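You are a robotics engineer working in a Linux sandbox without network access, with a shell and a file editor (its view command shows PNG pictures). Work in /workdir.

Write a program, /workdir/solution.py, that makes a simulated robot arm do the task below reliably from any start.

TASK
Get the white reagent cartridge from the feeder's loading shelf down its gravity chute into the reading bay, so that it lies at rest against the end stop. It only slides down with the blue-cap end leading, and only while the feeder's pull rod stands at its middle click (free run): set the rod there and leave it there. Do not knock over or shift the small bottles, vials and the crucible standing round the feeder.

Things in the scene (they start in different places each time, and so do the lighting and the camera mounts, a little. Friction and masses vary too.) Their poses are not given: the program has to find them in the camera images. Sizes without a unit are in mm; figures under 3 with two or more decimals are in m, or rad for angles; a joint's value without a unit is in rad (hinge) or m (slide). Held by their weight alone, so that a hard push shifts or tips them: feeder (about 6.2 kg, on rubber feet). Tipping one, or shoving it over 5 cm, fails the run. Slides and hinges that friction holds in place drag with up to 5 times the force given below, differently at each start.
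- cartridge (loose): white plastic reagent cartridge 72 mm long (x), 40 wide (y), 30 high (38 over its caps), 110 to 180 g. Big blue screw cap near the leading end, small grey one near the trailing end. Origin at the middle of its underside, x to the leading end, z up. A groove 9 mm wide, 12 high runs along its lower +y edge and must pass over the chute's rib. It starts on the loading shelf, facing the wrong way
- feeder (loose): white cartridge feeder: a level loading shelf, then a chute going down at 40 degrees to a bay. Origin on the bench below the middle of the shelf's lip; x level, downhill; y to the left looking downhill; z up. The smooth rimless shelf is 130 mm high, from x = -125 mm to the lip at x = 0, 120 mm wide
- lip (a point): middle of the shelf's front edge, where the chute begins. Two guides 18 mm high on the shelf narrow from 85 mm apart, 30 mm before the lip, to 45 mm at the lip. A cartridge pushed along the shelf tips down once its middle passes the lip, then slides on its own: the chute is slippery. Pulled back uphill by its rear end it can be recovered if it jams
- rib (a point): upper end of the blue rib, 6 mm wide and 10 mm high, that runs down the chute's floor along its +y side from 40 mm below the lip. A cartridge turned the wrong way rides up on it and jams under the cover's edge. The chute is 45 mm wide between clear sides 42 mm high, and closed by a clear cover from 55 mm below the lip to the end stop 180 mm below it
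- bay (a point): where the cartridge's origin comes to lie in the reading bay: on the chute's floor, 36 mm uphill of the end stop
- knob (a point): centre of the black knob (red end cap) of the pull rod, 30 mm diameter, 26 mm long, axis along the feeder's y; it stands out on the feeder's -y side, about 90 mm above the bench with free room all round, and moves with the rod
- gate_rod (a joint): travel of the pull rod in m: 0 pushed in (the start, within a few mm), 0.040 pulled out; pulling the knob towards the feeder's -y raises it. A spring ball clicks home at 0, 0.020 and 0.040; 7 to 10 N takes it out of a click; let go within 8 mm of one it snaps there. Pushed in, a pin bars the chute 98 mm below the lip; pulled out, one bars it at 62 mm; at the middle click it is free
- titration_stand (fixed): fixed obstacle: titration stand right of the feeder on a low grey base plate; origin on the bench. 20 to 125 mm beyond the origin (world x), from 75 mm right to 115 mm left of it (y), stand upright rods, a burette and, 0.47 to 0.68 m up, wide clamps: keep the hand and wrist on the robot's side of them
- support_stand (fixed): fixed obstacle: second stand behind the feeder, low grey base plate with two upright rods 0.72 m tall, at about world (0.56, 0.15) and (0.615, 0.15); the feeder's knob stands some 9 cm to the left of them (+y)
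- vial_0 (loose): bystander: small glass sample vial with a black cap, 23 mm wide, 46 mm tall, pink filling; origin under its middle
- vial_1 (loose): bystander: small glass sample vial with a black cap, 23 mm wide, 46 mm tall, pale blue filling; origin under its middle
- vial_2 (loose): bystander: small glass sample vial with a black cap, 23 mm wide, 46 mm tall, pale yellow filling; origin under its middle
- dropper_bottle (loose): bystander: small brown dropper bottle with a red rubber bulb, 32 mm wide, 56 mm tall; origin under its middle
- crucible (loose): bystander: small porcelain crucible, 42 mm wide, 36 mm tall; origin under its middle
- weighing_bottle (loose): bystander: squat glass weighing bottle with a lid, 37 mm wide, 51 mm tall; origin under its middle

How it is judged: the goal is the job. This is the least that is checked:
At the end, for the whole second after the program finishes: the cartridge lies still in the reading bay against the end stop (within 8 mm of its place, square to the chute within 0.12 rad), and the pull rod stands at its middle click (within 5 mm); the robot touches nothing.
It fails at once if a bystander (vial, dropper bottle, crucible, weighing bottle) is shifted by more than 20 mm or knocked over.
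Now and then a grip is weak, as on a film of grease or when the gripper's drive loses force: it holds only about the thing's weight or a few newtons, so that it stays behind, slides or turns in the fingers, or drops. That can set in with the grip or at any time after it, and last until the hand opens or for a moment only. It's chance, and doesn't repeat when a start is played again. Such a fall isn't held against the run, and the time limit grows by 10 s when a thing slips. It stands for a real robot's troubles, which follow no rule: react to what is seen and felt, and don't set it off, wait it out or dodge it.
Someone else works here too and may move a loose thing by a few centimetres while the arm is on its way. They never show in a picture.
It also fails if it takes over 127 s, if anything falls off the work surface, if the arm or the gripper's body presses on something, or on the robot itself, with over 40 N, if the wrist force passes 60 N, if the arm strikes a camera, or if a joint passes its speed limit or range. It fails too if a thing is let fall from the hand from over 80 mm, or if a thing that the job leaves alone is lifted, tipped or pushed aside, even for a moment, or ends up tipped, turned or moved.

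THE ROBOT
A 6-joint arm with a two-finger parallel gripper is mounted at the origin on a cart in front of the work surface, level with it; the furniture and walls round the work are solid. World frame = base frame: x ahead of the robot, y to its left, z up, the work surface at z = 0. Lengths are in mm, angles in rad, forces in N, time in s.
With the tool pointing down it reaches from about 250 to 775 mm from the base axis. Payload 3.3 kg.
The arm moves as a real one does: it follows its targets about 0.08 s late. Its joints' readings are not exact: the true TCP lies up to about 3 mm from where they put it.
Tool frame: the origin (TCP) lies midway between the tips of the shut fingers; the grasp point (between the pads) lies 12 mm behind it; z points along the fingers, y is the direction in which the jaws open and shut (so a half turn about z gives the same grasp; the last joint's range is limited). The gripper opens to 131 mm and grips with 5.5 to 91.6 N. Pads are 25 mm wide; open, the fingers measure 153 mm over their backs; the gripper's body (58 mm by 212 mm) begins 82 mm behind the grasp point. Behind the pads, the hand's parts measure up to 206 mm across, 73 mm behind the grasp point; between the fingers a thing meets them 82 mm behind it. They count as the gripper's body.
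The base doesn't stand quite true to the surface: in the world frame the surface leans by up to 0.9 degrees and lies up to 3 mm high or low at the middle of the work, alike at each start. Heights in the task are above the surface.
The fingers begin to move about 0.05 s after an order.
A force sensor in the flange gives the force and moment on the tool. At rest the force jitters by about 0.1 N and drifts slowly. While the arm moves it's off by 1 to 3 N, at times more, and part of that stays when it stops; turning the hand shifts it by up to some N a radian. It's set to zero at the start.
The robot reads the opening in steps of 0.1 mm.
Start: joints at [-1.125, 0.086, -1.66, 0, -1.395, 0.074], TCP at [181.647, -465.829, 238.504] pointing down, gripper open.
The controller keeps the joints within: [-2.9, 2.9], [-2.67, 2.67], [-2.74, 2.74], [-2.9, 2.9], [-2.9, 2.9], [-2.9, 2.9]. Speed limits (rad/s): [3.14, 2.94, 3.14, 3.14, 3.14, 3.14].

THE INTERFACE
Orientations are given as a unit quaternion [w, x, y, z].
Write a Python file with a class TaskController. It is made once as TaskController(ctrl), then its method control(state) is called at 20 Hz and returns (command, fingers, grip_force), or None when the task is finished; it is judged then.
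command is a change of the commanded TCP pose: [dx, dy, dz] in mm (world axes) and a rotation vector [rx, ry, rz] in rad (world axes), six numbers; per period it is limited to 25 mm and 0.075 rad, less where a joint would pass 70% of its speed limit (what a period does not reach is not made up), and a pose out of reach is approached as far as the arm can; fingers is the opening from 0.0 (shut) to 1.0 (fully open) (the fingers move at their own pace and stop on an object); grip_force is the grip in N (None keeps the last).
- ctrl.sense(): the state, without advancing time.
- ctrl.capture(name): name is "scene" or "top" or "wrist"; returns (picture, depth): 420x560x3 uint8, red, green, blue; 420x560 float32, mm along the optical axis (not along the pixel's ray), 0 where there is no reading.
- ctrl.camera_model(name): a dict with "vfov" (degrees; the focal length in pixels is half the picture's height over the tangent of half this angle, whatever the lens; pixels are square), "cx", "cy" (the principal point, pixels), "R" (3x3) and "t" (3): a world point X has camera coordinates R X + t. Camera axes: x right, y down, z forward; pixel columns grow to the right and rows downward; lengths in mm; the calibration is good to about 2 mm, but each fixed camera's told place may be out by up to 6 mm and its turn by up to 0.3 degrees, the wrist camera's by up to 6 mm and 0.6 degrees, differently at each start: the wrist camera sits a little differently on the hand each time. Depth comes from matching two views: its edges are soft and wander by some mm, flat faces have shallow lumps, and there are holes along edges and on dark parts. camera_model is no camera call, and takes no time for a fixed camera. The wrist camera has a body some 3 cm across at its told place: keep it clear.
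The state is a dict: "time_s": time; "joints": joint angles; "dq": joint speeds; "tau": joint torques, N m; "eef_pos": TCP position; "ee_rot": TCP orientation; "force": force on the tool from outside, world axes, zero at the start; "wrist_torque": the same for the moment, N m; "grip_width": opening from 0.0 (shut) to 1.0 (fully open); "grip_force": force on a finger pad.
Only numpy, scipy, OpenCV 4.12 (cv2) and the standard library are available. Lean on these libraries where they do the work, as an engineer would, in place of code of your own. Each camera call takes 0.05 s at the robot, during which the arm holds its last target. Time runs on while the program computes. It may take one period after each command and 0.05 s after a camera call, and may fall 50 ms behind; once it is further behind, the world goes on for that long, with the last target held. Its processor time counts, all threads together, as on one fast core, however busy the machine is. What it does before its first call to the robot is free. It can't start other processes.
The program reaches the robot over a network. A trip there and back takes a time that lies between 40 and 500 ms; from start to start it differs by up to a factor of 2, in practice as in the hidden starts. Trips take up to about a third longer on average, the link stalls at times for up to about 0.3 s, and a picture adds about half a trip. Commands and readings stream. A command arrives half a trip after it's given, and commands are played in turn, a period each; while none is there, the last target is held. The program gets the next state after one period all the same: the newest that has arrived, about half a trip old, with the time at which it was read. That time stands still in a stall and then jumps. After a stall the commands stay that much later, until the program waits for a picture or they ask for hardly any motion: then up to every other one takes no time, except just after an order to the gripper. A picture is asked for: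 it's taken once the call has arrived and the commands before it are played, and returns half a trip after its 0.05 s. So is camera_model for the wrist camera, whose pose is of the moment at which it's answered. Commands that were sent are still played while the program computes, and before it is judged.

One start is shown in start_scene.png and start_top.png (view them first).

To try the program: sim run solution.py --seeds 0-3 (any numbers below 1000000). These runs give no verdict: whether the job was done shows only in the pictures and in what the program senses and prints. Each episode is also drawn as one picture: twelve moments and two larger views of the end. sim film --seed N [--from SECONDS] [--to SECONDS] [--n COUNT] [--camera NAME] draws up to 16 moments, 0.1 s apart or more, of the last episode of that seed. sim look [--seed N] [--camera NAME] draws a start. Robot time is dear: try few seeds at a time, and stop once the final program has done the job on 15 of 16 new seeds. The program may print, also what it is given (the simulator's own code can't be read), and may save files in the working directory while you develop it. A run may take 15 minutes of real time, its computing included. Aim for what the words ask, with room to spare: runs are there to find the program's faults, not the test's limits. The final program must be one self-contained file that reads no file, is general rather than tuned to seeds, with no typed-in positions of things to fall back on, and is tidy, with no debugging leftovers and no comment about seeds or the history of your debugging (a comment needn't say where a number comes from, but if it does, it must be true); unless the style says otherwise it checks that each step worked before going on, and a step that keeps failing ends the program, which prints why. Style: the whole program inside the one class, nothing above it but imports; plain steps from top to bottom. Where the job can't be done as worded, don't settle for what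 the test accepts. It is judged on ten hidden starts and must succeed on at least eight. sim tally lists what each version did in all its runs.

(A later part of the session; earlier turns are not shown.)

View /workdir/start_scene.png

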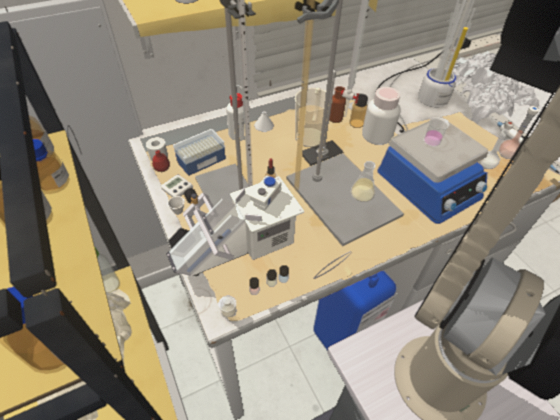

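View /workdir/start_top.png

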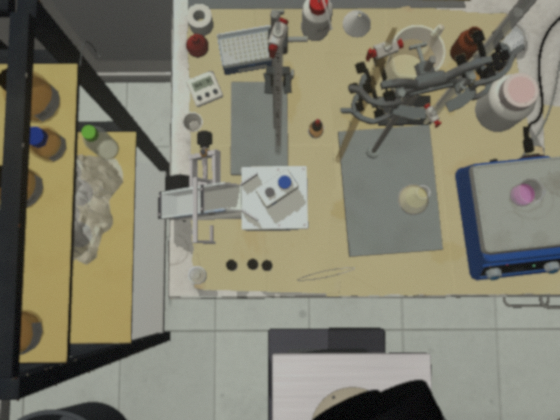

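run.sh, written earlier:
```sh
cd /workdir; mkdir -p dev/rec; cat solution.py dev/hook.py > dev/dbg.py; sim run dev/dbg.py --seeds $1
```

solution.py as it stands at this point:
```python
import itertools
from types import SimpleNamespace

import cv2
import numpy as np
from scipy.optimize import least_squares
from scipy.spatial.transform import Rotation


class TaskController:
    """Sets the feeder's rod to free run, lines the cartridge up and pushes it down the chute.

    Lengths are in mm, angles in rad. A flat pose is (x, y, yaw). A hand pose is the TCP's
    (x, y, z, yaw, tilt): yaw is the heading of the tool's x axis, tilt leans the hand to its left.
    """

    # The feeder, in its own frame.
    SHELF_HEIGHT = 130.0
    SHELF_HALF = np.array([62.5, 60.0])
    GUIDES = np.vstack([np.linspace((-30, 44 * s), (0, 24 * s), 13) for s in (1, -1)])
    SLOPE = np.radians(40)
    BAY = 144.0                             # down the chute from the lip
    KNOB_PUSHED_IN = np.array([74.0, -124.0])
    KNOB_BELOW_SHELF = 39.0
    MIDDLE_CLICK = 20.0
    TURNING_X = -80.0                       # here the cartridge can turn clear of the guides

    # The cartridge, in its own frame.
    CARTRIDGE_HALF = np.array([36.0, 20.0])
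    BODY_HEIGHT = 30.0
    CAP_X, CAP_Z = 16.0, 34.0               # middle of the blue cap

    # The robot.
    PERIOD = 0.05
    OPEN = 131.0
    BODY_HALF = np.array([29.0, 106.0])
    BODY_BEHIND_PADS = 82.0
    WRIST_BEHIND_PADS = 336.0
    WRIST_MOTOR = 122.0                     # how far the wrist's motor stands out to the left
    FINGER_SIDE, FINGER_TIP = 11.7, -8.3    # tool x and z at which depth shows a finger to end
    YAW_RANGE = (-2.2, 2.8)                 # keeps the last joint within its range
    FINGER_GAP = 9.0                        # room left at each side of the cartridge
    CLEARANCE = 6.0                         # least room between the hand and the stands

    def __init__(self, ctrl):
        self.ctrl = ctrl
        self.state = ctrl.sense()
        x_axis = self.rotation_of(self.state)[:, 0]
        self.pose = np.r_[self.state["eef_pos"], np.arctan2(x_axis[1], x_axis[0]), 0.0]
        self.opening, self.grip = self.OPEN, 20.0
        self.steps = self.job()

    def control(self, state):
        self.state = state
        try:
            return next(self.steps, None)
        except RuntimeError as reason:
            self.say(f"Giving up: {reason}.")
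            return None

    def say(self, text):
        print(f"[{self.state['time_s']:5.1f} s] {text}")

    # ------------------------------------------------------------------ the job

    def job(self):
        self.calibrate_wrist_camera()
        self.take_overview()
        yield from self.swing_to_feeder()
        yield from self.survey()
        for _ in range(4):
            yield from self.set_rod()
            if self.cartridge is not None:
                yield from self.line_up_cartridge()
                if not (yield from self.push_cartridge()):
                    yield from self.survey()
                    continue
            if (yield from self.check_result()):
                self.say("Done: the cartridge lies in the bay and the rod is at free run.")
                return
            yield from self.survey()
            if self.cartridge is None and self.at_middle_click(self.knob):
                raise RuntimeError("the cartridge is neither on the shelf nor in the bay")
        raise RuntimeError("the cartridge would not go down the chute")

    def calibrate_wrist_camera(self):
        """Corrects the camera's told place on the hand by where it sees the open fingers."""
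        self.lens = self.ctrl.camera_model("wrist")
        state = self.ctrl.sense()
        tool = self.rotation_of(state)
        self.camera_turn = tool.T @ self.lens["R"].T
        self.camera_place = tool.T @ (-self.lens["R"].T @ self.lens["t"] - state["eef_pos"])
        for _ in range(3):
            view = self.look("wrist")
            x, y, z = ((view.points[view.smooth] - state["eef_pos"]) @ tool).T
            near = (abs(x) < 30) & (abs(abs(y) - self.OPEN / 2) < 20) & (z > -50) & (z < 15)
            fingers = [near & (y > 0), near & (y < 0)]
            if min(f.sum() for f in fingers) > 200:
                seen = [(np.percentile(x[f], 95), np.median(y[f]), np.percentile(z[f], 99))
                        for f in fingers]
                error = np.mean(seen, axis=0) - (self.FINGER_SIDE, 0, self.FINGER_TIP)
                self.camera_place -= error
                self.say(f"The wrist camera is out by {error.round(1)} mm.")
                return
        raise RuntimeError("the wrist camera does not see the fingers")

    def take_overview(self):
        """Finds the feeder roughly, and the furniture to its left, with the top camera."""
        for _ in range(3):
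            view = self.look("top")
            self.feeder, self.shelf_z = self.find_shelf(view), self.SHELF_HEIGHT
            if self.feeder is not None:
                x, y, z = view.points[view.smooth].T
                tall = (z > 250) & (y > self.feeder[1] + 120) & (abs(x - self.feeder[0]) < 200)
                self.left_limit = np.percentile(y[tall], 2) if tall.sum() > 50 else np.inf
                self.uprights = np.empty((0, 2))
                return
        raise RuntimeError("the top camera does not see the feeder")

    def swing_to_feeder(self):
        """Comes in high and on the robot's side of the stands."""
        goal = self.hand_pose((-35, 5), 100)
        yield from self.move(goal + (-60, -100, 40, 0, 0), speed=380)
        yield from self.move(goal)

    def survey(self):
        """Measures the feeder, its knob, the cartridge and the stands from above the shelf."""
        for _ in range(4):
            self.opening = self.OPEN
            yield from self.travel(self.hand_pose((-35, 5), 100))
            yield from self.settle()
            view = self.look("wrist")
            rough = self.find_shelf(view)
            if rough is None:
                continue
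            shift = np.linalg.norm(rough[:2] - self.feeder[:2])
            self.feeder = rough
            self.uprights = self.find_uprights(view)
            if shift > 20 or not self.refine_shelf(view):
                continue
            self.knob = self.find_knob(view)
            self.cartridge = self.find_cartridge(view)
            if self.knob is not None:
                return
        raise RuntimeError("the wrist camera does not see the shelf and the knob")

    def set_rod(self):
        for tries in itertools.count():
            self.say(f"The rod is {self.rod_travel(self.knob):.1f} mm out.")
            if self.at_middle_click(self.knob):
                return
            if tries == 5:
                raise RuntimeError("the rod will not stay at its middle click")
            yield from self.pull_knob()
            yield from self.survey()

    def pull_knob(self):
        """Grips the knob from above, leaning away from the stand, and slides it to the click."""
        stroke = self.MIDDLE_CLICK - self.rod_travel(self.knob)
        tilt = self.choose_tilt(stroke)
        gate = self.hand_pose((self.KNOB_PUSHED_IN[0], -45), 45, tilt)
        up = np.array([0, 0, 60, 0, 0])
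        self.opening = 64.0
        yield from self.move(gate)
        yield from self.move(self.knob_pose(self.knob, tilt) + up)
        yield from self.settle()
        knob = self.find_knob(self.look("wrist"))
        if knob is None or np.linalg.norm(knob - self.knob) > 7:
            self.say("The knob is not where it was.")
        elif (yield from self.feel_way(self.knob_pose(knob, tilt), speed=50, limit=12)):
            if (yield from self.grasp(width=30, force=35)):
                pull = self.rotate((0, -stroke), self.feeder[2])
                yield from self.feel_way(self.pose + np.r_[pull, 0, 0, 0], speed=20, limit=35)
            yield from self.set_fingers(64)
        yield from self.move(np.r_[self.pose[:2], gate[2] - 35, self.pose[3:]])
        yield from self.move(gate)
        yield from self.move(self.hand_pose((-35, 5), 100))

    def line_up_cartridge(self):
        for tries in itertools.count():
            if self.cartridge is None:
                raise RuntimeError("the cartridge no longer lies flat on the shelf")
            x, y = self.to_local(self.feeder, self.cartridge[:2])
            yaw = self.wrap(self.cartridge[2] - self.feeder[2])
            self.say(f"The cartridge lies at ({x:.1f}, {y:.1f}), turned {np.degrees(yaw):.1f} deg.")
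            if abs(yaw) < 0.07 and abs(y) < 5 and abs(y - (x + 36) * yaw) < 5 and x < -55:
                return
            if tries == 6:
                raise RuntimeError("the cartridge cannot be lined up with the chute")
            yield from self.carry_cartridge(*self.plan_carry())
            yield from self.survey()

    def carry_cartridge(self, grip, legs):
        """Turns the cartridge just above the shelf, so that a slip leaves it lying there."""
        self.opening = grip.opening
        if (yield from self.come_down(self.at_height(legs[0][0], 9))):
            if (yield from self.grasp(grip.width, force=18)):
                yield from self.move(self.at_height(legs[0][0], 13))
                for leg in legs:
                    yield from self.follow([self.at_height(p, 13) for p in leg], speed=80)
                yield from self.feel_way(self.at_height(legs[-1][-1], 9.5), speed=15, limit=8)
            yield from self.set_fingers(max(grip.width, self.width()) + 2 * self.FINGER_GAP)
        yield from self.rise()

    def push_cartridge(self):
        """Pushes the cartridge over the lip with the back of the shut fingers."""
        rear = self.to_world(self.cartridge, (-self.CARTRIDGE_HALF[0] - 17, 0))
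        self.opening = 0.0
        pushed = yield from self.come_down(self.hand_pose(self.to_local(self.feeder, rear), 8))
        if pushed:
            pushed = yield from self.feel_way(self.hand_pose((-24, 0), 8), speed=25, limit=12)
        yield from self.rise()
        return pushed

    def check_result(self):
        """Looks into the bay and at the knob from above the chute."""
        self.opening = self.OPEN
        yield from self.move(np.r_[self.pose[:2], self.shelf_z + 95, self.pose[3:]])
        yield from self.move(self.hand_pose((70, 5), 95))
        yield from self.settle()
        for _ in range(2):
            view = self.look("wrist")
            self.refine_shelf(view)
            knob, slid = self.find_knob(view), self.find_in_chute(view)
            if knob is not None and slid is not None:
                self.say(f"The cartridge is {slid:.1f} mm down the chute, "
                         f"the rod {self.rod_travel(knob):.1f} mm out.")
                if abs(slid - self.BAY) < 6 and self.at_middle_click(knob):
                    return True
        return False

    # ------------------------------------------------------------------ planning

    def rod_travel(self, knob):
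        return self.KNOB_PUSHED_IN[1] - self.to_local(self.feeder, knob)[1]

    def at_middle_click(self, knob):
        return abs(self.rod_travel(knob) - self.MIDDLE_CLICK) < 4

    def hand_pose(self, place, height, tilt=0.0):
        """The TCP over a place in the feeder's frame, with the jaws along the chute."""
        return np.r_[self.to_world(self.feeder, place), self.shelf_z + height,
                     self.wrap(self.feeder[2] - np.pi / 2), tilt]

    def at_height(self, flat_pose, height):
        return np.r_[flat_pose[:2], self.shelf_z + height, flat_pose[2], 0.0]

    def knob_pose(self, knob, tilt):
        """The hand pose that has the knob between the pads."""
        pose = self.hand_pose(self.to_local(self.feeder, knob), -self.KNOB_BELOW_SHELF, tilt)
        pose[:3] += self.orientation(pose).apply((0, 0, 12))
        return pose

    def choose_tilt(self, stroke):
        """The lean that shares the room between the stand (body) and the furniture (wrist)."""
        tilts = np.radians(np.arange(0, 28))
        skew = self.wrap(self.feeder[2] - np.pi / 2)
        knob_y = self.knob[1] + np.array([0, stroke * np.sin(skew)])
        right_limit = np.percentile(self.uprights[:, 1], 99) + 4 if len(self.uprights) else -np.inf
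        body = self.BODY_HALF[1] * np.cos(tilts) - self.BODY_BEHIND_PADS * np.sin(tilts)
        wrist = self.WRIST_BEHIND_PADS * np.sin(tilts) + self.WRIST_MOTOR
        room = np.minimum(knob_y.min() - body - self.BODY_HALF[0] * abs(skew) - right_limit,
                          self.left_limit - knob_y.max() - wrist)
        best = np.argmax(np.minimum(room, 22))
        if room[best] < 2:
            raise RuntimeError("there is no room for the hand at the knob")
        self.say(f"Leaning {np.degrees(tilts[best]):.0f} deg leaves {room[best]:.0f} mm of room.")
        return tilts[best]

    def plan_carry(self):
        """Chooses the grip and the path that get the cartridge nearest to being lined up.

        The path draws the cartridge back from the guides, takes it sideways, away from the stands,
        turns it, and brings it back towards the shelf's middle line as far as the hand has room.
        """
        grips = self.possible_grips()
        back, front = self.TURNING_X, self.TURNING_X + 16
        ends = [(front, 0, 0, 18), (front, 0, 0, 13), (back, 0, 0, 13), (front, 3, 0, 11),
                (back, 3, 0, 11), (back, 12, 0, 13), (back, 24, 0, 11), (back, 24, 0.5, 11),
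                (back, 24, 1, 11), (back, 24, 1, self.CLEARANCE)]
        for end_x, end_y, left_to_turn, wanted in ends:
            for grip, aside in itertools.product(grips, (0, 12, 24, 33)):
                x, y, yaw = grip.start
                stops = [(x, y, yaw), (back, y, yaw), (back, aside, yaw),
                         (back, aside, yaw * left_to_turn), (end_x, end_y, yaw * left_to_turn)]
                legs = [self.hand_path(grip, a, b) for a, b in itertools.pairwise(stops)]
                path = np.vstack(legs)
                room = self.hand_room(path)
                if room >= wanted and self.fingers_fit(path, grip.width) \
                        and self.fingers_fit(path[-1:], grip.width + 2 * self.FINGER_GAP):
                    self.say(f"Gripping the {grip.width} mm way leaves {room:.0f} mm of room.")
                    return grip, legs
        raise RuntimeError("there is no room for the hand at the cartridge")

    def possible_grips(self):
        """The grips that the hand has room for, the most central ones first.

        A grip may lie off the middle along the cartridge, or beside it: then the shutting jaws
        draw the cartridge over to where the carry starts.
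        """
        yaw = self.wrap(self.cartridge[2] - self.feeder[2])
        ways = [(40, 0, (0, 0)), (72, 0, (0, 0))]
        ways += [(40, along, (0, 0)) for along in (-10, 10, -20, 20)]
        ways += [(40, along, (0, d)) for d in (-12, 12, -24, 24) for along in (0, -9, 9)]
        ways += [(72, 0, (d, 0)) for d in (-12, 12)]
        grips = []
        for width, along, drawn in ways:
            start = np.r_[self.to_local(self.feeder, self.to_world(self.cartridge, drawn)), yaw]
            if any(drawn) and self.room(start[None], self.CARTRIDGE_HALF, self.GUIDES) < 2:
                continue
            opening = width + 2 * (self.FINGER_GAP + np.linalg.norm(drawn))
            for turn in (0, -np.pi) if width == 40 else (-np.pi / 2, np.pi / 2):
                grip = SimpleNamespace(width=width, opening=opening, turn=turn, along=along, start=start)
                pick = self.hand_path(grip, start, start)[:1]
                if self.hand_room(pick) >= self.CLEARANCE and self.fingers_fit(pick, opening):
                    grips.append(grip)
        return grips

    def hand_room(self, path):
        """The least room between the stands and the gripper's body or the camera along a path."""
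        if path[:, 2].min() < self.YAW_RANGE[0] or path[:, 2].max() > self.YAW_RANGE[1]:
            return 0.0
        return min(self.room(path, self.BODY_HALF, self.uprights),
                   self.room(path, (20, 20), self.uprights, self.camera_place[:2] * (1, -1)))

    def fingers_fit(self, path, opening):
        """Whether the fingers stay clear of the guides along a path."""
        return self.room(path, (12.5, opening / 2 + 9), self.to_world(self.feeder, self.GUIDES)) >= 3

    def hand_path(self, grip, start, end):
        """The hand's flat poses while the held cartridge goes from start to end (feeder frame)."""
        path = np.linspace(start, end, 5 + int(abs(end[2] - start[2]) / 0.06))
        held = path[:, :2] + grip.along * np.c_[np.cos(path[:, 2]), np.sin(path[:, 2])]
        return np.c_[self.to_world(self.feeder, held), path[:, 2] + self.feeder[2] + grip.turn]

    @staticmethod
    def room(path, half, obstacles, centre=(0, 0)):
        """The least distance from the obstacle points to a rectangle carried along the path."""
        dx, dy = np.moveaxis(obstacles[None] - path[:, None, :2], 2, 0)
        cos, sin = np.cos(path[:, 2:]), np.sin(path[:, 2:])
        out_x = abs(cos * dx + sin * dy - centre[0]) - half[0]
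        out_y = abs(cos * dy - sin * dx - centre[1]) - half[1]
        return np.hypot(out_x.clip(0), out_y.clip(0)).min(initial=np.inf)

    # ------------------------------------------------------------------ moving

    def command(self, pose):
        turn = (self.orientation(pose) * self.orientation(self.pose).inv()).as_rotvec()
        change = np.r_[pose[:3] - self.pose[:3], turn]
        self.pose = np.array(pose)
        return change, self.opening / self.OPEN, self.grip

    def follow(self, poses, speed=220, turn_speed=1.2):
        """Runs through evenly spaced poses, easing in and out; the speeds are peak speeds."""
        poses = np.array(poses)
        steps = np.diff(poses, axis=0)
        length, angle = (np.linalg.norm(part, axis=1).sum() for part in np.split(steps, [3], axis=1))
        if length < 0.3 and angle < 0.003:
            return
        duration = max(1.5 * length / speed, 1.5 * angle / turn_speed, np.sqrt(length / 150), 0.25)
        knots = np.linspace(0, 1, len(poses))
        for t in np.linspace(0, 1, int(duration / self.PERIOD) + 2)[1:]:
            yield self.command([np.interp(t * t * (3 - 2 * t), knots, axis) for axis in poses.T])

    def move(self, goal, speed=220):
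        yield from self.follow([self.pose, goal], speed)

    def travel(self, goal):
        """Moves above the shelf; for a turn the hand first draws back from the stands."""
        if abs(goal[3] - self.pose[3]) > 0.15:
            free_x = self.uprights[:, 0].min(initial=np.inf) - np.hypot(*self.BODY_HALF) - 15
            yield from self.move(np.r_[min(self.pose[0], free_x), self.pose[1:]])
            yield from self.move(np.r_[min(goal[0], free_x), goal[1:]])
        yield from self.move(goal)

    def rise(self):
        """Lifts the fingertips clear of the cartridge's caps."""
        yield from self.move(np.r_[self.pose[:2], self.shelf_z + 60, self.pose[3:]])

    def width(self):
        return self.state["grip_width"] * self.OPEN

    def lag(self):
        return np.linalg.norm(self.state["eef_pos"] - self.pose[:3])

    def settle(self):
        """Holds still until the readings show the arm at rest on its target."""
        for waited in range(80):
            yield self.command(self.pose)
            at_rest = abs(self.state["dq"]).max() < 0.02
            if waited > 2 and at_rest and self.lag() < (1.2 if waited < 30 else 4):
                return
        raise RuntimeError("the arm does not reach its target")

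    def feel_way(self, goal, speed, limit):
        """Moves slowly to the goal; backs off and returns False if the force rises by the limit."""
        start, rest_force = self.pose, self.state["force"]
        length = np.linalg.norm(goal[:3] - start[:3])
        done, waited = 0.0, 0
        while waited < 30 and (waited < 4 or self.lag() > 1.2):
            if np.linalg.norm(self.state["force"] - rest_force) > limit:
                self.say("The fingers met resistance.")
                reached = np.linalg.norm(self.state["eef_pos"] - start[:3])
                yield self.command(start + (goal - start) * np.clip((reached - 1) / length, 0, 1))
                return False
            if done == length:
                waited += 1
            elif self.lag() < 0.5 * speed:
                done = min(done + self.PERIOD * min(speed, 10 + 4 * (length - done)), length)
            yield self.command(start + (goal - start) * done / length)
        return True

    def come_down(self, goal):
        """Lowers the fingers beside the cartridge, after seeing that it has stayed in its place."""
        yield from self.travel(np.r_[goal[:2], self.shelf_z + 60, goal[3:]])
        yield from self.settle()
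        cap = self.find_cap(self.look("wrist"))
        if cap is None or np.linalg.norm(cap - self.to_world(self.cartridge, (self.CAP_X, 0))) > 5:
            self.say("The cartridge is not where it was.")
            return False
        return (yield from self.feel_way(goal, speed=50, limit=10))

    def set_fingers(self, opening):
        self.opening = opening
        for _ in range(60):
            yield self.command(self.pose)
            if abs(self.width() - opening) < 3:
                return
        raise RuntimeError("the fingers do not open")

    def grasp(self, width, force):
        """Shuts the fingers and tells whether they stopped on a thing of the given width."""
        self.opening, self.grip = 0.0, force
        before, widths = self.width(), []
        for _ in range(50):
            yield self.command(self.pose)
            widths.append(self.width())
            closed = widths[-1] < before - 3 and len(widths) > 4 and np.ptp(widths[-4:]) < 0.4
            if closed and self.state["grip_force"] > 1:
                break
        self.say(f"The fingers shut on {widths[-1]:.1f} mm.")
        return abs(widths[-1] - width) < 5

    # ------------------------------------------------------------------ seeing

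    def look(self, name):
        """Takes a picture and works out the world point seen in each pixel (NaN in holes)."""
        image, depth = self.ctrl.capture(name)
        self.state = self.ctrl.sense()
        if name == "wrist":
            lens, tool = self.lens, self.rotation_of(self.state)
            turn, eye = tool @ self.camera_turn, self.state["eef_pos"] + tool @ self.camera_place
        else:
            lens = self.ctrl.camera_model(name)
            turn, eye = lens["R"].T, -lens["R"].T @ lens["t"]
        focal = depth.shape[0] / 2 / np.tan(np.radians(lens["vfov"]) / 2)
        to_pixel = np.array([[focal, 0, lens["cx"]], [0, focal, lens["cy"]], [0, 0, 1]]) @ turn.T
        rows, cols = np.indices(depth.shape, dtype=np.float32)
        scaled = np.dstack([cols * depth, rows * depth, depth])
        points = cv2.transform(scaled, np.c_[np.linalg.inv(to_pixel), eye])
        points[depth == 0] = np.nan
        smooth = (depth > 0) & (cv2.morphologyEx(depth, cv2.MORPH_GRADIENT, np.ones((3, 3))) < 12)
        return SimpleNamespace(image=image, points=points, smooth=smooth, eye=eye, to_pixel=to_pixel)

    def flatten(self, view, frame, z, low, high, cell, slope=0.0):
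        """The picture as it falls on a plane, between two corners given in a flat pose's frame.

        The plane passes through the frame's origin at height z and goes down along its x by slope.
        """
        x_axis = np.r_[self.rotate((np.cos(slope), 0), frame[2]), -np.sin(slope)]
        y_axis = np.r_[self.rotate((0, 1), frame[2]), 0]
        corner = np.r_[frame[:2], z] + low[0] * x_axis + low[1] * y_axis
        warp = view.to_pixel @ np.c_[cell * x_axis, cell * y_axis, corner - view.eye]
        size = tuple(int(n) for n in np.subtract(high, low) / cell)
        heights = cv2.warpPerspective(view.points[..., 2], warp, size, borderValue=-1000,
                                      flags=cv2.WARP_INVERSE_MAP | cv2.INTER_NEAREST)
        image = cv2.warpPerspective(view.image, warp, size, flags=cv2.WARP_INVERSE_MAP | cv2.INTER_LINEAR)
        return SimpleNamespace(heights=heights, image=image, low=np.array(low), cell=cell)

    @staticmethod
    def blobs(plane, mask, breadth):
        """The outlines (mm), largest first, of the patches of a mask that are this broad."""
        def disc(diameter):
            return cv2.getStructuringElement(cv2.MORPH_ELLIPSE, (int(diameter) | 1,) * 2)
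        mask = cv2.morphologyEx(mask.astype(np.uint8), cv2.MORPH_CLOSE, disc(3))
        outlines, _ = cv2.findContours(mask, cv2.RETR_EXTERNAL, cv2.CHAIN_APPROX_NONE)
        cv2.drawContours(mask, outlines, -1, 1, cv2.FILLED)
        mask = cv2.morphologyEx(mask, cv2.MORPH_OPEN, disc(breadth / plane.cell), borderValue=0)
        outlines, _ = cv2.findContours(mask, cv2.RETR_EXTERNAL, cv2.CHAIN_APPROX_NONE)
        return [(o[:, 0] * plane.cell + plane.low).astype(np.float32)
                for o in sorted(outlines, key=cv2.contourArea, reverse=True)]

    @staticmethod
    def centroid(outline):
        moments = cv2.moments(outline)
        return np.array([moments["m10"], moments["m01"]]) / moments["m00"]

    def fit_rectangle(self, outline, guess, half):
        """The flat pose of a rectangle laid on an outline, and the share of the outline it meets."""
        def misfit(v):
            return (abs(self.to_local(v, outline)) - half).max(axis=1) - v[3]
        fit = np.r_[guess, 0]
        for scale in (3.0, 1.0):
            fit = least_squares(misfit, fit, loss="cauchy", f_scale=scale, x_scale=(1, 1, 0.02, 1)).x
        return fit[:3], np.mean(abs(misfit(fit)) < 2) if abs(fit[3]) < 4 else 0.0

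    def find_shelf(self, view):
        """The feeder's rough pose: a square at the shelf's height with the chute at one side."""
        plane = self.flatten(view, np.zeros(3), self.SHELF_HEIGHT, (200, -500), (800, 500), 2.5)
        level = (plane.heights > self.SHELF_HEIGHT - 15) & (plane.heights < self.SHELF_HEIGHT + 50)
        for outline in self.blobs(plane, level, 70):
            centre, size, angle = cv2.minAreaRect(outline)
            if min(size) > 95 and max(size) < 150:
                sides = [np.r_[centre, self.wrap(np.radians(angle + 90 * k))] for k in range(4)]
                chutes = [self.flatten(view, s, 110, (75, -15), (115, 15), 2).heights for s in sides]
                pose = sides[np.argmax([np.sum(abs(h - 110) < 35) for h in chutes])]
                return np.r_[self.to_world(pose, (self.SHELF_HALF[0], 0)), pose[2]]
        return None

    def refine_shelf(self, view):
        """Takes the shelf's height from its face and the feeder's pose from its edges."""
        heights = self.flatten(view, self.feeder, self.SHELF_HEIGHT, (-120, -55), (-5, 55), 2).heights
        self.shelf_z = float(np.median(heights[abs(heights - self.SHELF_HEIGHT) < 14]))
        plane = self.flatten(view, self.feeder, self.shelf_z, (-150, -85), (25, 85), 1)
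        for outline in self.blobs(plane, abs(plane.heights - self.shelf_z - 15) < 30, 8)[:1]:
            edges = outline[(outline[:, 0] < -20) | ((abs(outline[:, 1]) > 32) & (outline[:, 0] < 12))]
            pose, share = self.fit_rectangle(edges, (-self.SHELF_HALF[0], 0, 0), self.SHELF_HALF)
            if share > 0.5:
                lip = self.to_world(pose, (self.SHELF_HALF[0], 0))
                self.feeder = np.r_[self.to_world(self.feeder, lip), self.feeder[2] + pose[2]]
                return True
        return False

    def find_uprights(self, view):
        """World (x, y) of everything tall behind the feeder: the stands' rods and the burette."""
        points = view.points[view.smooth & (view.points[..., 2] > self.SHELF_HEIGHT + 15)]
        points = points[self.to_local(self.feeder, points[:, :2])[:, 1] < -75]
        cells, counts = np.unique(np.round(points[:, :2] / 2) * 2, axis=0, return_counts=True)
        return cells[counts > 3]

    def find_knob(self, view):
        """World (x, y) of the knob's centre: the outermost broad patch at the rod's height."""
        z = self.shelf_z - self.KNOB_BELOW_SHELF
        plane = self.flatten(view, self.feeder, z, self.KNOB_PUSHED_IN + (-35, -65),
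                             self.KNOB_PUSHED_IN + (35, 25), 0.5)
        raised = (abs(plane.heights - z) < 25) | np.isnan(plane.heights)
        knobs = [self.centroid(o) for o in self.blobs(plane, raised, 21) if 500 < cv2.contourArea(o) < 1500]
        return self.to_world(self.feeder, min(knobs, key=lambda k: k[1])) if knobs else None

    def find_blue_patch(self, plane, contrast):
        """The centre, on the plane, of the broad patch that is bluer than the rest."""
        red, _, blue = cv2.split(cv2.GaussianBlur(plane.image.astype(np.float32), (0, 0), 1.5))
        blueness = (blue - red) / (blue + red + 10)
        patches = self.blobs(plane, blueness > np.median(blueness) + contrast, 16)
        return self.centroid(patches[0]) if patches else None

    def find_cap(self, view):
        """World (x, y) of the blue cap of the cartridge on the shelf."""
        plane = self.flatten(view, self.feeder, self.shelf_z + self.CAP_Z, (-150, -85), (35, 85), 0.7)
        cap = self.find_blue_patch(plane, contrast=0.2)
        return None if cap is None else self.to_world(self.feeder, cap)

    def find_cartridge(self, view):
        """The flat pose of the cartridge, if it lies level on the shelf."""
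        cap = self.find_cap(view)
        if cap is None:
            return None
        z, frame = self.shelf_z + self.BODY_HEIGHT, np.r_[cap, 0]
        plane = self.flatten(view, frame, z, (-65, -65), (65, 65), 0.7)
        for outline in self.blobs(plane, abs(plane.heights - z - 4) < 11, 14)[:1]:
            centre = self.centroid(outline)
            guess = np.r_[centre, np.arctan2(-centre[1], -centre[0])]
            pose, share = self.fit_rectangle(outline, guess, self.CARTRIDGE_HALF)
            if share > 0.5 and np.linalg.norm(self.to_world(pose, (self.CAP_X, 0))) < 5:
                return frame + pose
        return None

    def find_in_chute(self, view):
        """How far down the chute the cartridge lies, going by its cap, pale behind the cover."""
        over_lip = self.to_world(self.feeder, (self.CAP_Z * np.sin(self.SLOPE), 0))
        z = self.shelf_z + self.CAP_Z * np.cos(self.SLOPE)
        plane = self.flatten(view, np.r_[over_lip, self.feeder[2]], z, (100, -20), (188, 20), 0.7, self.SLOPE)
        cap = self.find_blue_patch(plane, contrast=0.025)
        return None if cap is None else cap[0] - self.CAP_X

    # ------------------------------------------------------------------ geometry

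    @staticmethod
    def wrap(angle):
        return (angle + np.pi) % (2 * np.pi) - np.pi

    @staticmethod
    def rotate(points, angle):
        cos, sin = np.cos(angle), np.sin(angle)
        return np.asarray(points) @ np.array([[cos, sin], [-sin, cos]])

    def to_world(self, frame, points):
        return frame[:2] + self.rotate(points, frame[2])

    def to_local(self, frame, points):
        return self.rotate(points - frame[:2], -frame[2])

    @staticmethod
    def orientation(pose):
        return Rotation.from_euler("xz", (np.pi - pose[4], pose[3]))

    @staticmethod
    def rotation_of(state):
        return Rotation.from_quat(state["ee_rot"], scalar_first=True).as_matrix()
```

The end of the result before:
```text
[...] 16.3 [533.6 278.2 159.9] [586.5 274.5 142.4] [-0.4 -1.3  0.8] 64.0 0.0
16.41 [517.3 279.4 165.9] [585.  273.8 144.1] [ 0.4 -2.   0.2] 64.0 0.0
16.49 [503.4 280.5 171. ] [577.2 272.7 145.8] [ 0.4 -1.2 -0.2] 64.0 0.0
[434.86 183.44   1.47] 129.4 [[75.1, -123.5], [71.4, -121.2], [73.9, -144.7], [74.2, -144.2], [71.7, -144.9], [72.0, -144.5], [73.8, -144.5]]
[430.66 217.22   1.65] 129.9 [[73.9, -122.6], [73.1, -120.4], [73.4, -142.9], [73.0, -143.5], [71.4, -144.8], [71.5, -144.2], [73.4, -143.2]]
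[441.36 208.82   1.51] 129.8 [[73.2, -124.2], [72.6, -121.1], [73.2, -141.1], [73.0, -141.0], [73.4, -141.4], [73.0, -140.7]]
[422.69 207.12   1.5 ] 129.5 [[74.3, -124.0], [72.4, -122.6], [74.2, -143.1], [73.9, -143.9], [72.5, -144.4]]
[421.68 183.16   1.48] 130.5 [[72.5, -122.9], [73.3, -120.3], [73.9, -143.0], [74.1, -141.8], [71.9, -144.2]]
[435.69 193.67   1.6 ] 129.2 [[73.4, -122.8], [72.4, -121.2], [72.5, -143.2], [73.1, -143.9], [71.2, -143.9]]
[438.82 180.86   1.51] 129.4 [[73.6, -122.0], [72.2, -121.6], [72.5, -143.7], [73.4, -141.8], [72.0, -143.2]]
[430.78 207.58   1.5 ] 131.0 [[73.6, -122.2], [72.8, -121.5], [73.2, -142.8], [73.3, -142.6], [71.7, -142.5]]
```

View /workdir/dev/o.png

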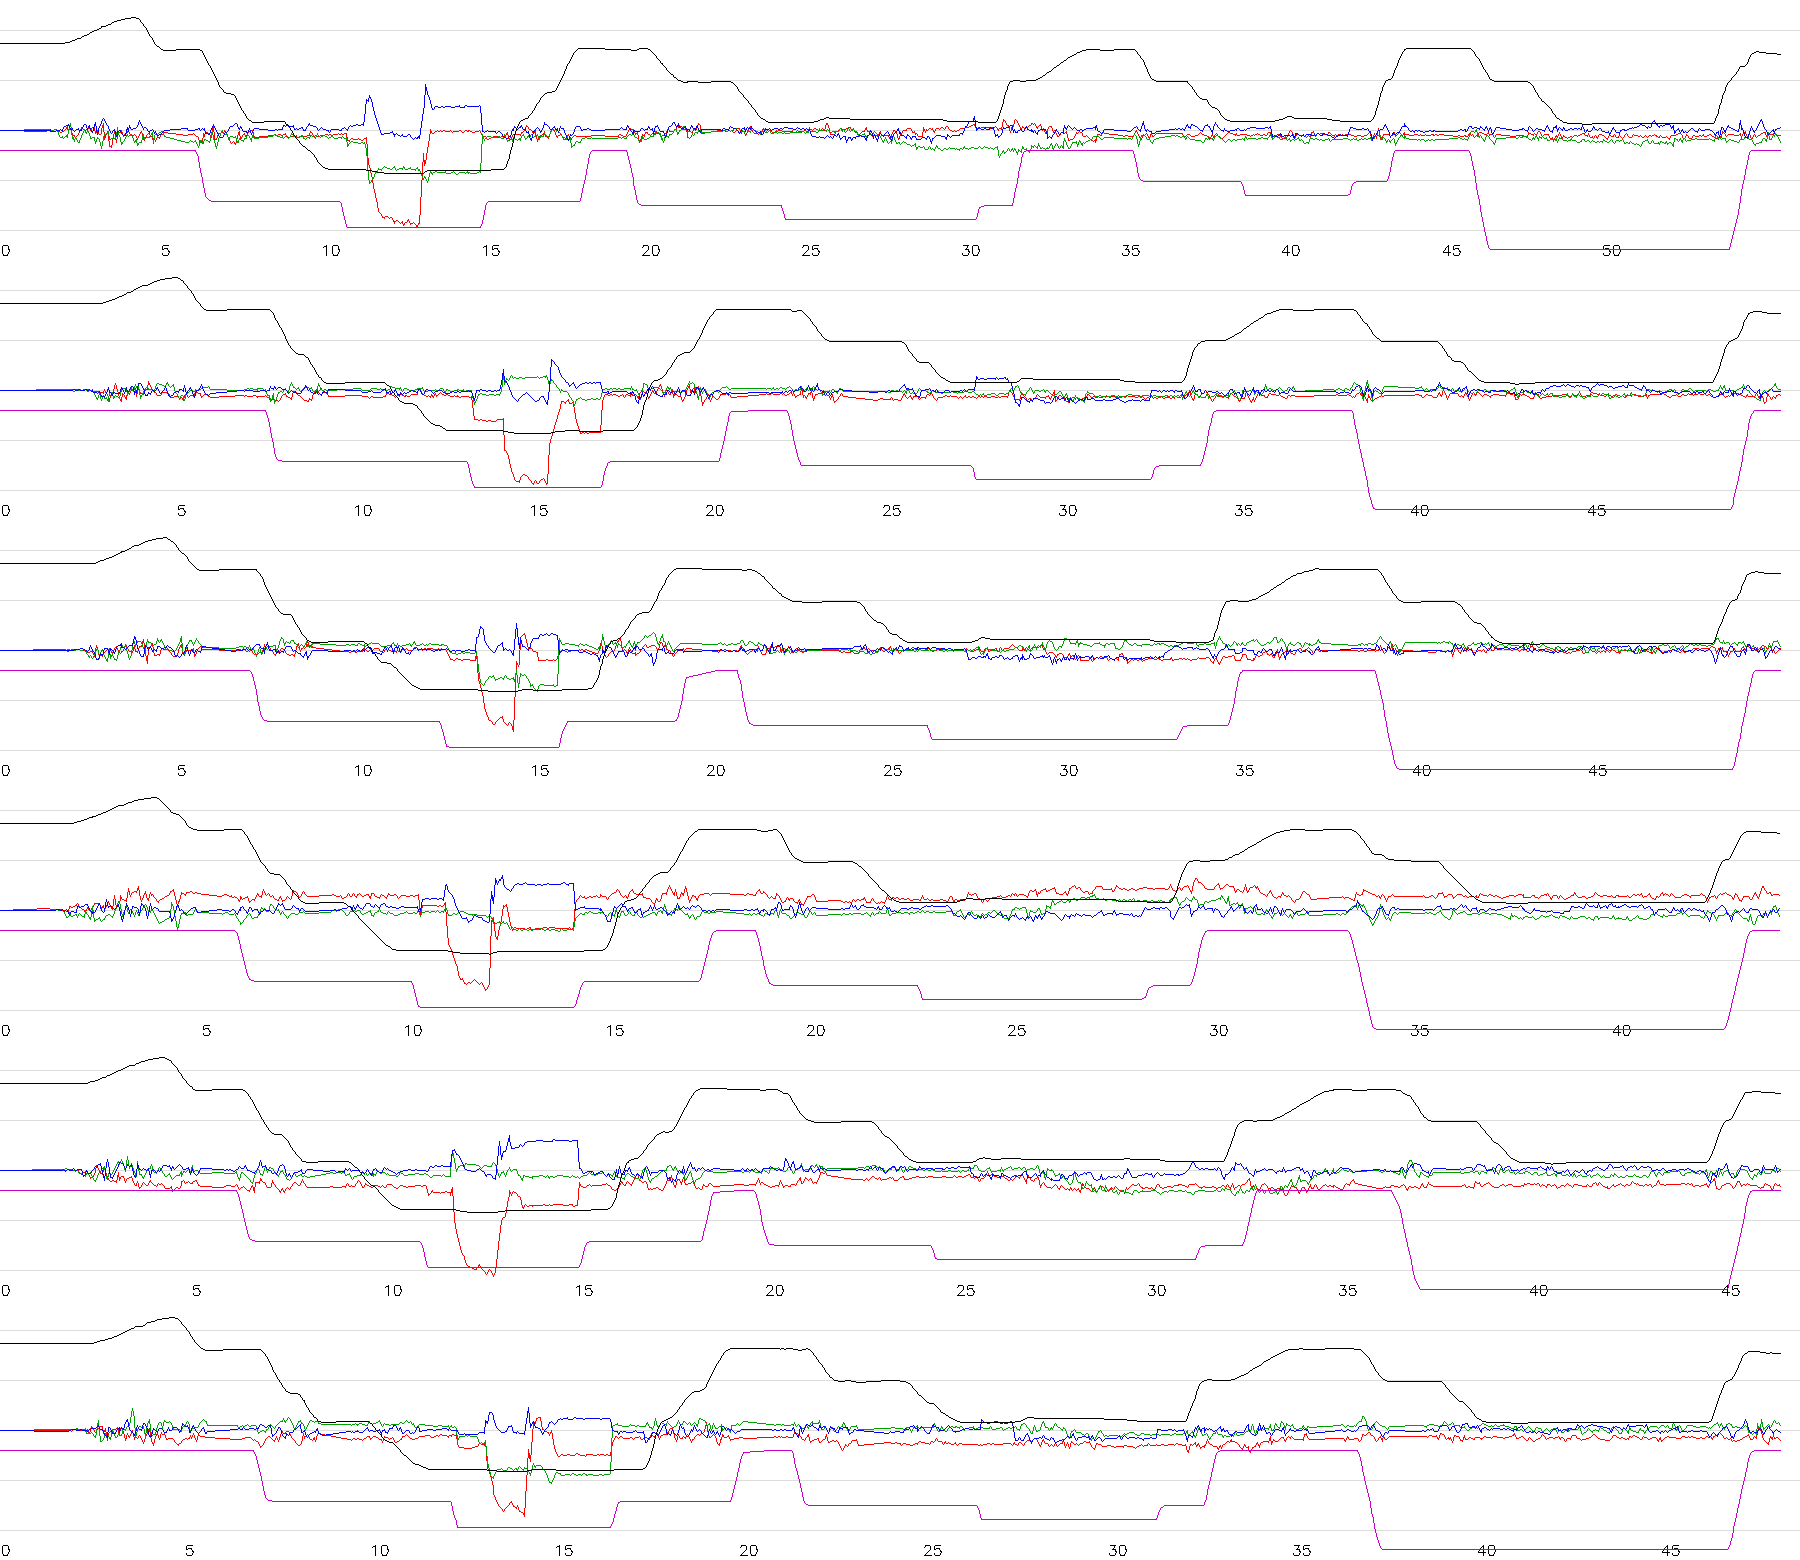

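```bash
cd /workdir; python3 - <<'E'
s=open('solution.py').read()
def rep(a,b):
    global s
    assert a in s,a
    s=s.replace(a,b)
def block(a,b,t):
    global s
    s=s[:s.index(a)]+t+s[s.index(b):]
rep("np.array([74.0, -124.0])","np.array([73.5, -123.0])")
block("    def pull_knob","    def line_up_cartridge",'''    def pull_knob(self):
        """Grips the knob from above, leaning away from the stand, and slides it to the click."""
        stroke = self.MIDDLE_CLICK - self.rod_travel(self.knob)
        tilt = self.choose_tilt(stroke)
        waypoint = self.hand_pose((self.KNOB_PUSHED_IN[0], -45), 45, tilt)
        self.opening = 64.0
        yield from self.move(waypoint)
        yield from self.move(self.knob_pose(self.knob, tilt) + (0, 0, 60, 0, 0))
        yield from self.settle()
        knob = self.find_knob(self.look("wrist"))
        if knob is None or np.linalg.norm(knob - self.knob) > 8:
            self.say("The knob is not where it was.")
        elif (yield from self.feel_way(self.knob_pose(knob, tilt), speed=50, limit=12)):
            if (yield from self.grasp(width=30, force=50)):
                yield from self.slide_rod(stroke)
            yield from self.set_fingers(64)
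        yield from self.rise(10)
        yield from self.move(waypoint)
        yield from self.move(self.survey_pose())

    def slide_rod(self, stroke):
        """Slides the held knob. The arm yields under load, so a stiff rod gets a longer pull."""
        way = np.r_[self.rotate((0, -np.sign(stroke)), self.feeder[2]), 0, 0, 0]
        goal = self.pose + way * (abs(stroke) + 1)
        if (yield from self.feel_way(goal, speed=20, limit=38)) and self.lag() > 6:
            self.say("The rod is stiff: pulling further.")
            if (yield from self.feel_way(goal + way * 8, speed=15, limit=20)):
                yield from self.feel_way(goal, speed=15, limit=45)

''')
block("    def carry_cartridge","    def push_cartridge",'''    def carry_cartridge(self, grip, legs):
        """Turns the cartridge just above the shelf, so that a slip leaves it lying there."""
        self.opening = grip.opening
        if (yield from self.come_down(self.at_height(legs[0][0], 9))):
            if (yield from self.grasp(grip.width, force=18)):
                for command in self.lift_and_turn(legs):
                    yield command
                    if abs(self.width() - grip.width) > 5:
                        self.say("The cartridge slipped in the fingers.")
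                        break
            still_between = self.width() > 30
            yield from self.set_fingers(self.width() + (2 * self.FINGER_GAP if still_between else 4))
        yield from self.rise(60)

    def lift_and_turn(self, legs):
        yield from self.move(self.at_height(legs[0][0], 13))
        for leg in legs:
            yield from self.follow([self.at_height(pose, 13) for pose in leg], speed=80)
        yield from self.feel_way(self.at_height(legs[-1][-1], 9.5), speed=15, limit=8)

''')
rep('''        yield from self.rise()
        return pushed''','''        yield from self.rise(95)
        return pushed''')
rep('''        yield from self.move(np.r_[self.pose[:2], self.shelf_z + 95, self.pose[3:]])
''','')
rep('''    def rise(self):
        """Lifts the fingertips clear of the cartridge's caps."""
        yield from self.move(np.r_[self.pose[:2], self.shelf_z + 60, self.pose[3:]])''','''    def rise(self, height):
        """Lifts the fingertips straight up to a height above the shelf."""
        yield from self.move(np.r_[self.pose[:2], self.shelf_z + height, self.pose[3:]])''')
rep("self.hand_pose((-35, 5), 100)","self.survey_pose()")
rep('''    def at_height(''','''    def survey_pose(self):
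        """From here the wrist camera sees the shelf, the knob and the stands' rods at once."""
        return self.hand_pose((-35, 5), 100)

    def at_height(''')
rep("if self.knob is not None:","if self.knob is not None and len(self.uprights):")
rep("does not see the shelf and the knob","does not see the shelf, the knob and the stands")
rep(" + 4 if len(self.uprights) else -np.inf"," + 4")
rep("the cartridge is neither on the shelf nor in the bay","the cartridge is seen neither on the shelf nor in the bay")
rep("self.MIDDLE_CLICK) < 4","self.MIDDLE_CLICK) < 3.5")
block("    def feel_way","    def come_down",'''    def feel_way(self, goal, speed, limit):
        """Moves slowly to the goal; backs off and returns False if something is in the way."""
        start, rest_force = self.pose, self.state["force"]
        length = max(np.linalg.norm(goal[:3] - start[:3]), 0.1)
        done, waited, held_up = 0.0, 0, 0
        while waited < 30 and (waited < 4 or self.lag() > 1.5):
            if np.linalg.norm(self.state["force"] - rest_force) > limit or held_up > 60:
                self.say("The fingers met resistance.")
                reached = np.linalg.norm(self.state["eef_pos"] - start[:3])
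                yield self.command(start + (goal - start) * np.clip((reached - 1) / length, 0, 1))
                return False
            if done == length:
                waited += 1
            elif self.lag() > 22:
                held_up += 1
            else:
                done = min(done + self.PERIOD * min(speed, 10 + 4 * (length - done)), length)
            yield self.command(start + (goal - start) * done / length)
        return True

''')
rep("(self.CAP_X, 0))) > 5:","(self.CAP_X, 0))) > 6:")
rep('''        self.opening = opening
        for _ in range(60):
            yield self.command(self.pose)
            if abs(self.width() - opening) < 3:''','''        self.opening = min(opening, self.OPEN)
        for _ in range(60):
            yield self.command(self.pose)
            if self.width() > self.opening - 3:''')
rep("set_fingers","open_fingers")
block("    def find_blue_patch","    def find_cartridge",'''    @staticmethod
    def blueness(plane):
        red, _, blue = cv2.split(cv2.GaussianBlur(plane.image.astype(np.float32), (0, 0), 1.5))
        return (blue - red) / (blue + red + 10)

    def find_cap(self, view):
        """World (x, y) of the blue cap of the cartridge on the shelf."""
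        plane = self.flatten(view, self.feeder, self.shelf_z + self.CAP_Z, (-150, -85), (35, 85), 0.7)
        caps = self.blobs(plane, self.blueness(plane) > 0.2, 16)
        return self.to_world(self.feeder, self.centroid(caps[0])) if caps else None

''')
rep('''        cap = self.find_blue_patch(plane, contrast=0.025)
        return None if cap is None else cap[0] - self.CAP_X''','''        blueness = self.blueness(plane)
        caps = self.blobs(plane, blueness > np.median(blueness) + 0.025, 16)
        return self.centroid(caps[0])[0] - self.CAP_X if caps else None''')
rep('''        ends = [(front''','''        # Best first: end x, end y, share of the turn left undone, room wanted on the way.
        ends = [(front''')
rep('''        ways = [(40, 0, (0, 0)), (72''','''        # Width between the jaws, place along the cartridge, and how far the jaws draw it.
        ways = [(40, 0, (0, 0)), (72''')
open('solution.py','w').write(s)
E
cd dev; rm rec/*; bash run.sh 8-15 | grep -v '  knob'
```

```text
seed 8: ran (49.55 s)
  peaks (forces smoothed over 0.04 s; joint_speed as a share of its limit): {'wrist_N': 18.38, 'joint_speed': 0.39}
  printed:
    /workdir/dev/rec/r_1799217044543.pkl
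    [  1.0 s] The wrist camera is out by [-1.1 -0.7  0. ] mm.
    [  6.5 s] The rod is -1.2 mm out.
    [  6.5 s] Leaning 0 deg leaves 38 mm of room.
    [ 13.0 s] The fingers shut on 29.2 mm.
    [ 20.5 s] The rod is 18.6 mm out.
    [ 20.5 s] The cartridge lies at (-64.5, -3.5), turned -106.5 deg.
    [ 20.5 s] Gripping the 40 mm way leaves 14 mm of room.
    [ 26.4 s] The fingers shut on 39.9 mm.
    [ 36.6 s] The cartridge lies at (-63.4, 0.1), turned -0.4 deg.
    [ 48.0 s] The cartridge is 144.2 mm down the chute, the rod 21.4 mm out.
    [ 48.0 s] Done: the cartridge lies in the bay and the rod is at free run.
seed 9: ran (44.63 s, 0.15 s of it while the program computed)
  peaks (forces smoothed over 0.04 s; joint_speed as a share of its limit): {'wrist_N': 20.11, 'joint_speed': 0.35}
  printed:
    /workdir/dev/rec/r_1799217044761.pkl
    [  1.0 s] The wrist camera is out by [-0.   3.7 -0. ] mm.
    [  6.1 s] The rod is 0.5 mm out.
    [  6.1 s] Leaning 12 deg leaves 22 mm of room.
    [ 12.1 s] The fingers shut on 29.2 mm.
    [ 18.9 s] The rod is 20.7 mm out.
    [ 18.9 s] The cartridge lies at (-66.8, 11.1), turned -35.2 deg.
    [ 18.9 s] Gripping the 72 mm way leaves 19 mm of room.
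    [ 24.7 s] The fingers shut on 71.8 mm.
    [ 27.4 s] The fingers met resistance.
    [ 31.6 s] The cartridge lies at (-63.6, -0.6), turned -0.1 deg.
    [ 43.0 s] The cartridge is 147.1 mm down the chute, the rod 21.8 mm out.
    [ 43.0 s] Done: the cartridge lies in the bay and the rod is at free run.
seed 10: ran (59.98 s, 0.35 s of it while the program computed)
  peaks (forces smoothed over 0.04 s; joint_speed as a share of its limit): {'wrist_N': 19.5, 'joint_speed': 0.42}
  printed:
    /workdir/dev/rec/r_1799217044888.pkl
    [  0.9 s] The wrist camera is out by [-2.9 -2.6  3.5] mm.
    [  6.2 s] The rod is 0.7 mm out.
    [  6.2 s] Leaning 18 deg leaves 14 mm of room.
    [ 12.4 s] The fingers shut on 29.2 mm.
    [ 19.8 s] The rod is 18.0 mm out.
    [ 19.8 s] The cartridge lies at (-70.0, -11.2), turned -46.1 deg.
    [ 19.8 s] Gripping the 40 mm way leaves 6 mm of room.
    [ 26.2 s] The fingers shut on 40.0 mm.
    [ 32.8 s] The cartridge lies at (-78.2, 23.5), turned -46.7 deg.
    [ 32.8 s] Gripping the 72 mm way leaves 21 mm of room.
    [ 38.9 s] The fingers shut on 71.8 mm.
    [ 46.4 s] The cartridge lies at (-62.9, -1.3), turned 0.6 deg.
    [ 58.2 s] The cartridge is 145.2 mm down the chute, the rod 20.6 mm out.
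    [ 58.2 s] Done: the cartridge lies in the bay and the rod is at free run.
seed 11: ran (50.88 s, 0.12 s of it while the program computed)
  peaks (forces smoothed over 0.04 s; joint_speed as a share of its limit): {'wrist_N': 16.52, 'joint_speed': 0.39}
  printed:
    /workdir/dev/rec/r_1799217045001.pkl
    [  1.1 s] The wrist camera is out by [-4.1  3.2  3.3] mm.
    [  6.9 s] The rod is -0.9 mm out.
    [  6.9 s] Leaning 17 deg leaves 18 mm of room.
    [ 13.5 s] The fingers shut on 29.2 mm.
    [ 21.2 s] The rod is 19.9 mm out.
    [ 21.2 s] The cartridge lies at (-69.9, 9.1), turned -114.1 deg.
    [ 21.2 s] Gripping the 40 mm way leaves 20 mm of room.
    [ 26.9 s] The fingers shut on 39.9 mm.
    [ 37.4 s] The cartridge lies at (-64.1, -0.6), turned 0.2 deg.
    [ 49.3 s] The cartridge is 144.3 mm down the chute, the rod 18.7 mm out.
    [ 49.3 s] Done: the cartridge lies in the bay and the rod is at free run.
seed 12: ran (63.1 s, 0.23 s of it while the program computed)
  peaks (forces smoothed over 0.04 s; joint_speed as a share of its limit): {'wrist_N': 20.09, 'joint_speed': 0.4}
  printed:
    /workdir/dev/rec/r_1799217126311.pkl
    [  0.9 s] The wrist camera is out by [ 2.   0.8 -1.9] mm.
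    [  6.5 s] The rod is 0.3 mm out.
    [  6.5 s] Leaning 0 deg leaves 38 mm of room.
    [ 12.9 s] The fingers shut on 29.2 mm.
    [ 20.2 s] The rod is 18.7 mm out.
    [ 20.2 s] The cartridge lies at (-67.5, -13.1), turned -130.4 deg.
    [ 20.2 s] Gripping the 40 mm way leaves 15 mm of room.
    [ 26.6 s] The fingers shut on 39.9 mm.
    [ 37.5 s] The cartridge lies at (-77.0, 23.4), turned -0.2 deg.
    [ 37.5 s] Gripping the 72 mm way leaves 17 mm of room.
    [ 42.6 s] The fingers shut on 71.8 mm.
    [ 49.8 s] The cartridge lies at (-63.1, 0.3), turned -0.6 deg.
    [ 61.5 s] The cartridge is 147.3 mm down the chute, the rod 21.2 mm out.
    [ 61.5 s] Done: the cartridge lies in the bay and the rod is at free run.
seed 13: ran (44.16 s, 0.38 s of it while the program computed)
  peaks (forces smoothed over 0.04 s; joint_speed as a share of its limit): {'wrist_N': 18.6, 'joint_speed': 0.41}
  printed:
    /workdir/dev/rec/r_1799217131809.pkl
    [  0.6 s] The wrist camera is out by [ 0.5  4.4 -1.9] mm.
    [  5.4 s] The rod is -1.4 mm out.
    [  5.4 s] Leaning 10 deg leaves 23 mm of room.
    [ 10.5 s] The fingers shut on 29.2 mm.
    [ 17.6 s] The rod is 20.2 mm out.
    [ 17.6 s] The cartridge lies at (-67.5, -2.2), turned -93.4 deg.
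    [ 17.6 s] Gripping the 40 mm way leaves 15 mm of room.
    [ 21.9 s] The fingers shut on 39.9 mm.
    [ 31.8 s] The cartridge lies at (-79.3, -0.5), turned -0.4 deg.
    [ 42.7 s] The cartridge is 142.7 mm down the chute, the rod 20.2 mm out.
    [ 42.7 s] Done: the cartridge lies in the bay and the rod is at free run.
seed 14: ran (45.48 s, 0.11 s of it while the program computed)
  peaks (forces smoothed over 0.04 s; joint_speed as a share of its limit): {'wrist_N': 17.66, 'joint_speed': 0.43}
  printed:
    /workdir/dev/rec/r_1799217131971.pkl
    [  0.8 s] The wrist camera is out by [-2.3  2.6  0.5] mm.
    [  5.8 s] The rod is -0.8 mm out.
    [  5.8 s] Leaning 9 deg leaves 24 mm of room.
    [ 11.4 s] The fingers shut on 29.2 mm.
    [ 17.6 s] The rod is 21.4 mm out.
    [ 17.6 s] The cartridge lies at (-68.0, 0.6), turned -61.9 deg.
    [ 17.6 s] Gripping the 40 mm way leaves 13 mm of room.
    [ 22.9 s] The fingers shut on 40.0 mm.
    [ 32.2 s] The cartridge lies at (-79.1, 2.6), turned -1.2 deg.
    [ 44.0 s] The cartridge is 146.5 mm down the chute, the rod 20.7 mm out.
    [ 44.0 s] Done: the cartridge lies in the bay and the rod is at free run.
seed 15: ran (44.19 s, 0.05 s of it while the program computed)
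  peaks (forces smoothed over 0.04 s; joint_speed as a share of its limit): {'wrist_N': 18.86, 'joint_speed': 0.38}
  printed:
    /workdir/dev/rec/r_1799217144063.pkl
    [  0.6 s] The wrist camera is out by [ 0.7 -4.4 -1.9] mm.
    [  5.5 s] The rod is -0.0 mm out.
    [  5.5 s] Leaning 10 deg leaves 23 mm of room.
    [ 10.9 s] The fingers shut on 29.2 mm.
    [ 17.8 s] The rod is 19.7 mm out.
    [ 17.8 s] The cartridge lies at (-69.0, -11.5), turned -109.7 deg.
    [ 17.8 s] Gripping the 72 mm way leaves 15 mm of room.
    [ 24.2 s] The fingers shut on 71.8 mm.
    [ 32.5 s] The cartridge lies at (-63.0, 0.3), turned 0.4 deg.
    [ 42.7 s] The cartridge is 146.9 mm down the chute, the rod 21.5 mm out.
    [ 42.7 s] Done: the cartridge lies in the bay and the rod is at free run.
seed 8 drawn, picture: /workdir/pics/film_24_8.png
seed 9 drawn, picture: /workdir/pics/film_24_9.png
seed 10 drawn, picture: /workdir/pics/film_24_10.png
seed 11 drawn, picture: /workdir/pics/film_24_11.png
seed 12 drawn, picture: /workdir/pics/film_24_12.png
seed 13 drawn, picture: /workdir/pics/film_24_13.png
seed 14 drawn, picture: /workdir/pics/film_24_14.png
seed 15 drawn, picture: /workdir/pics/film_24_15.png
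8 run
```

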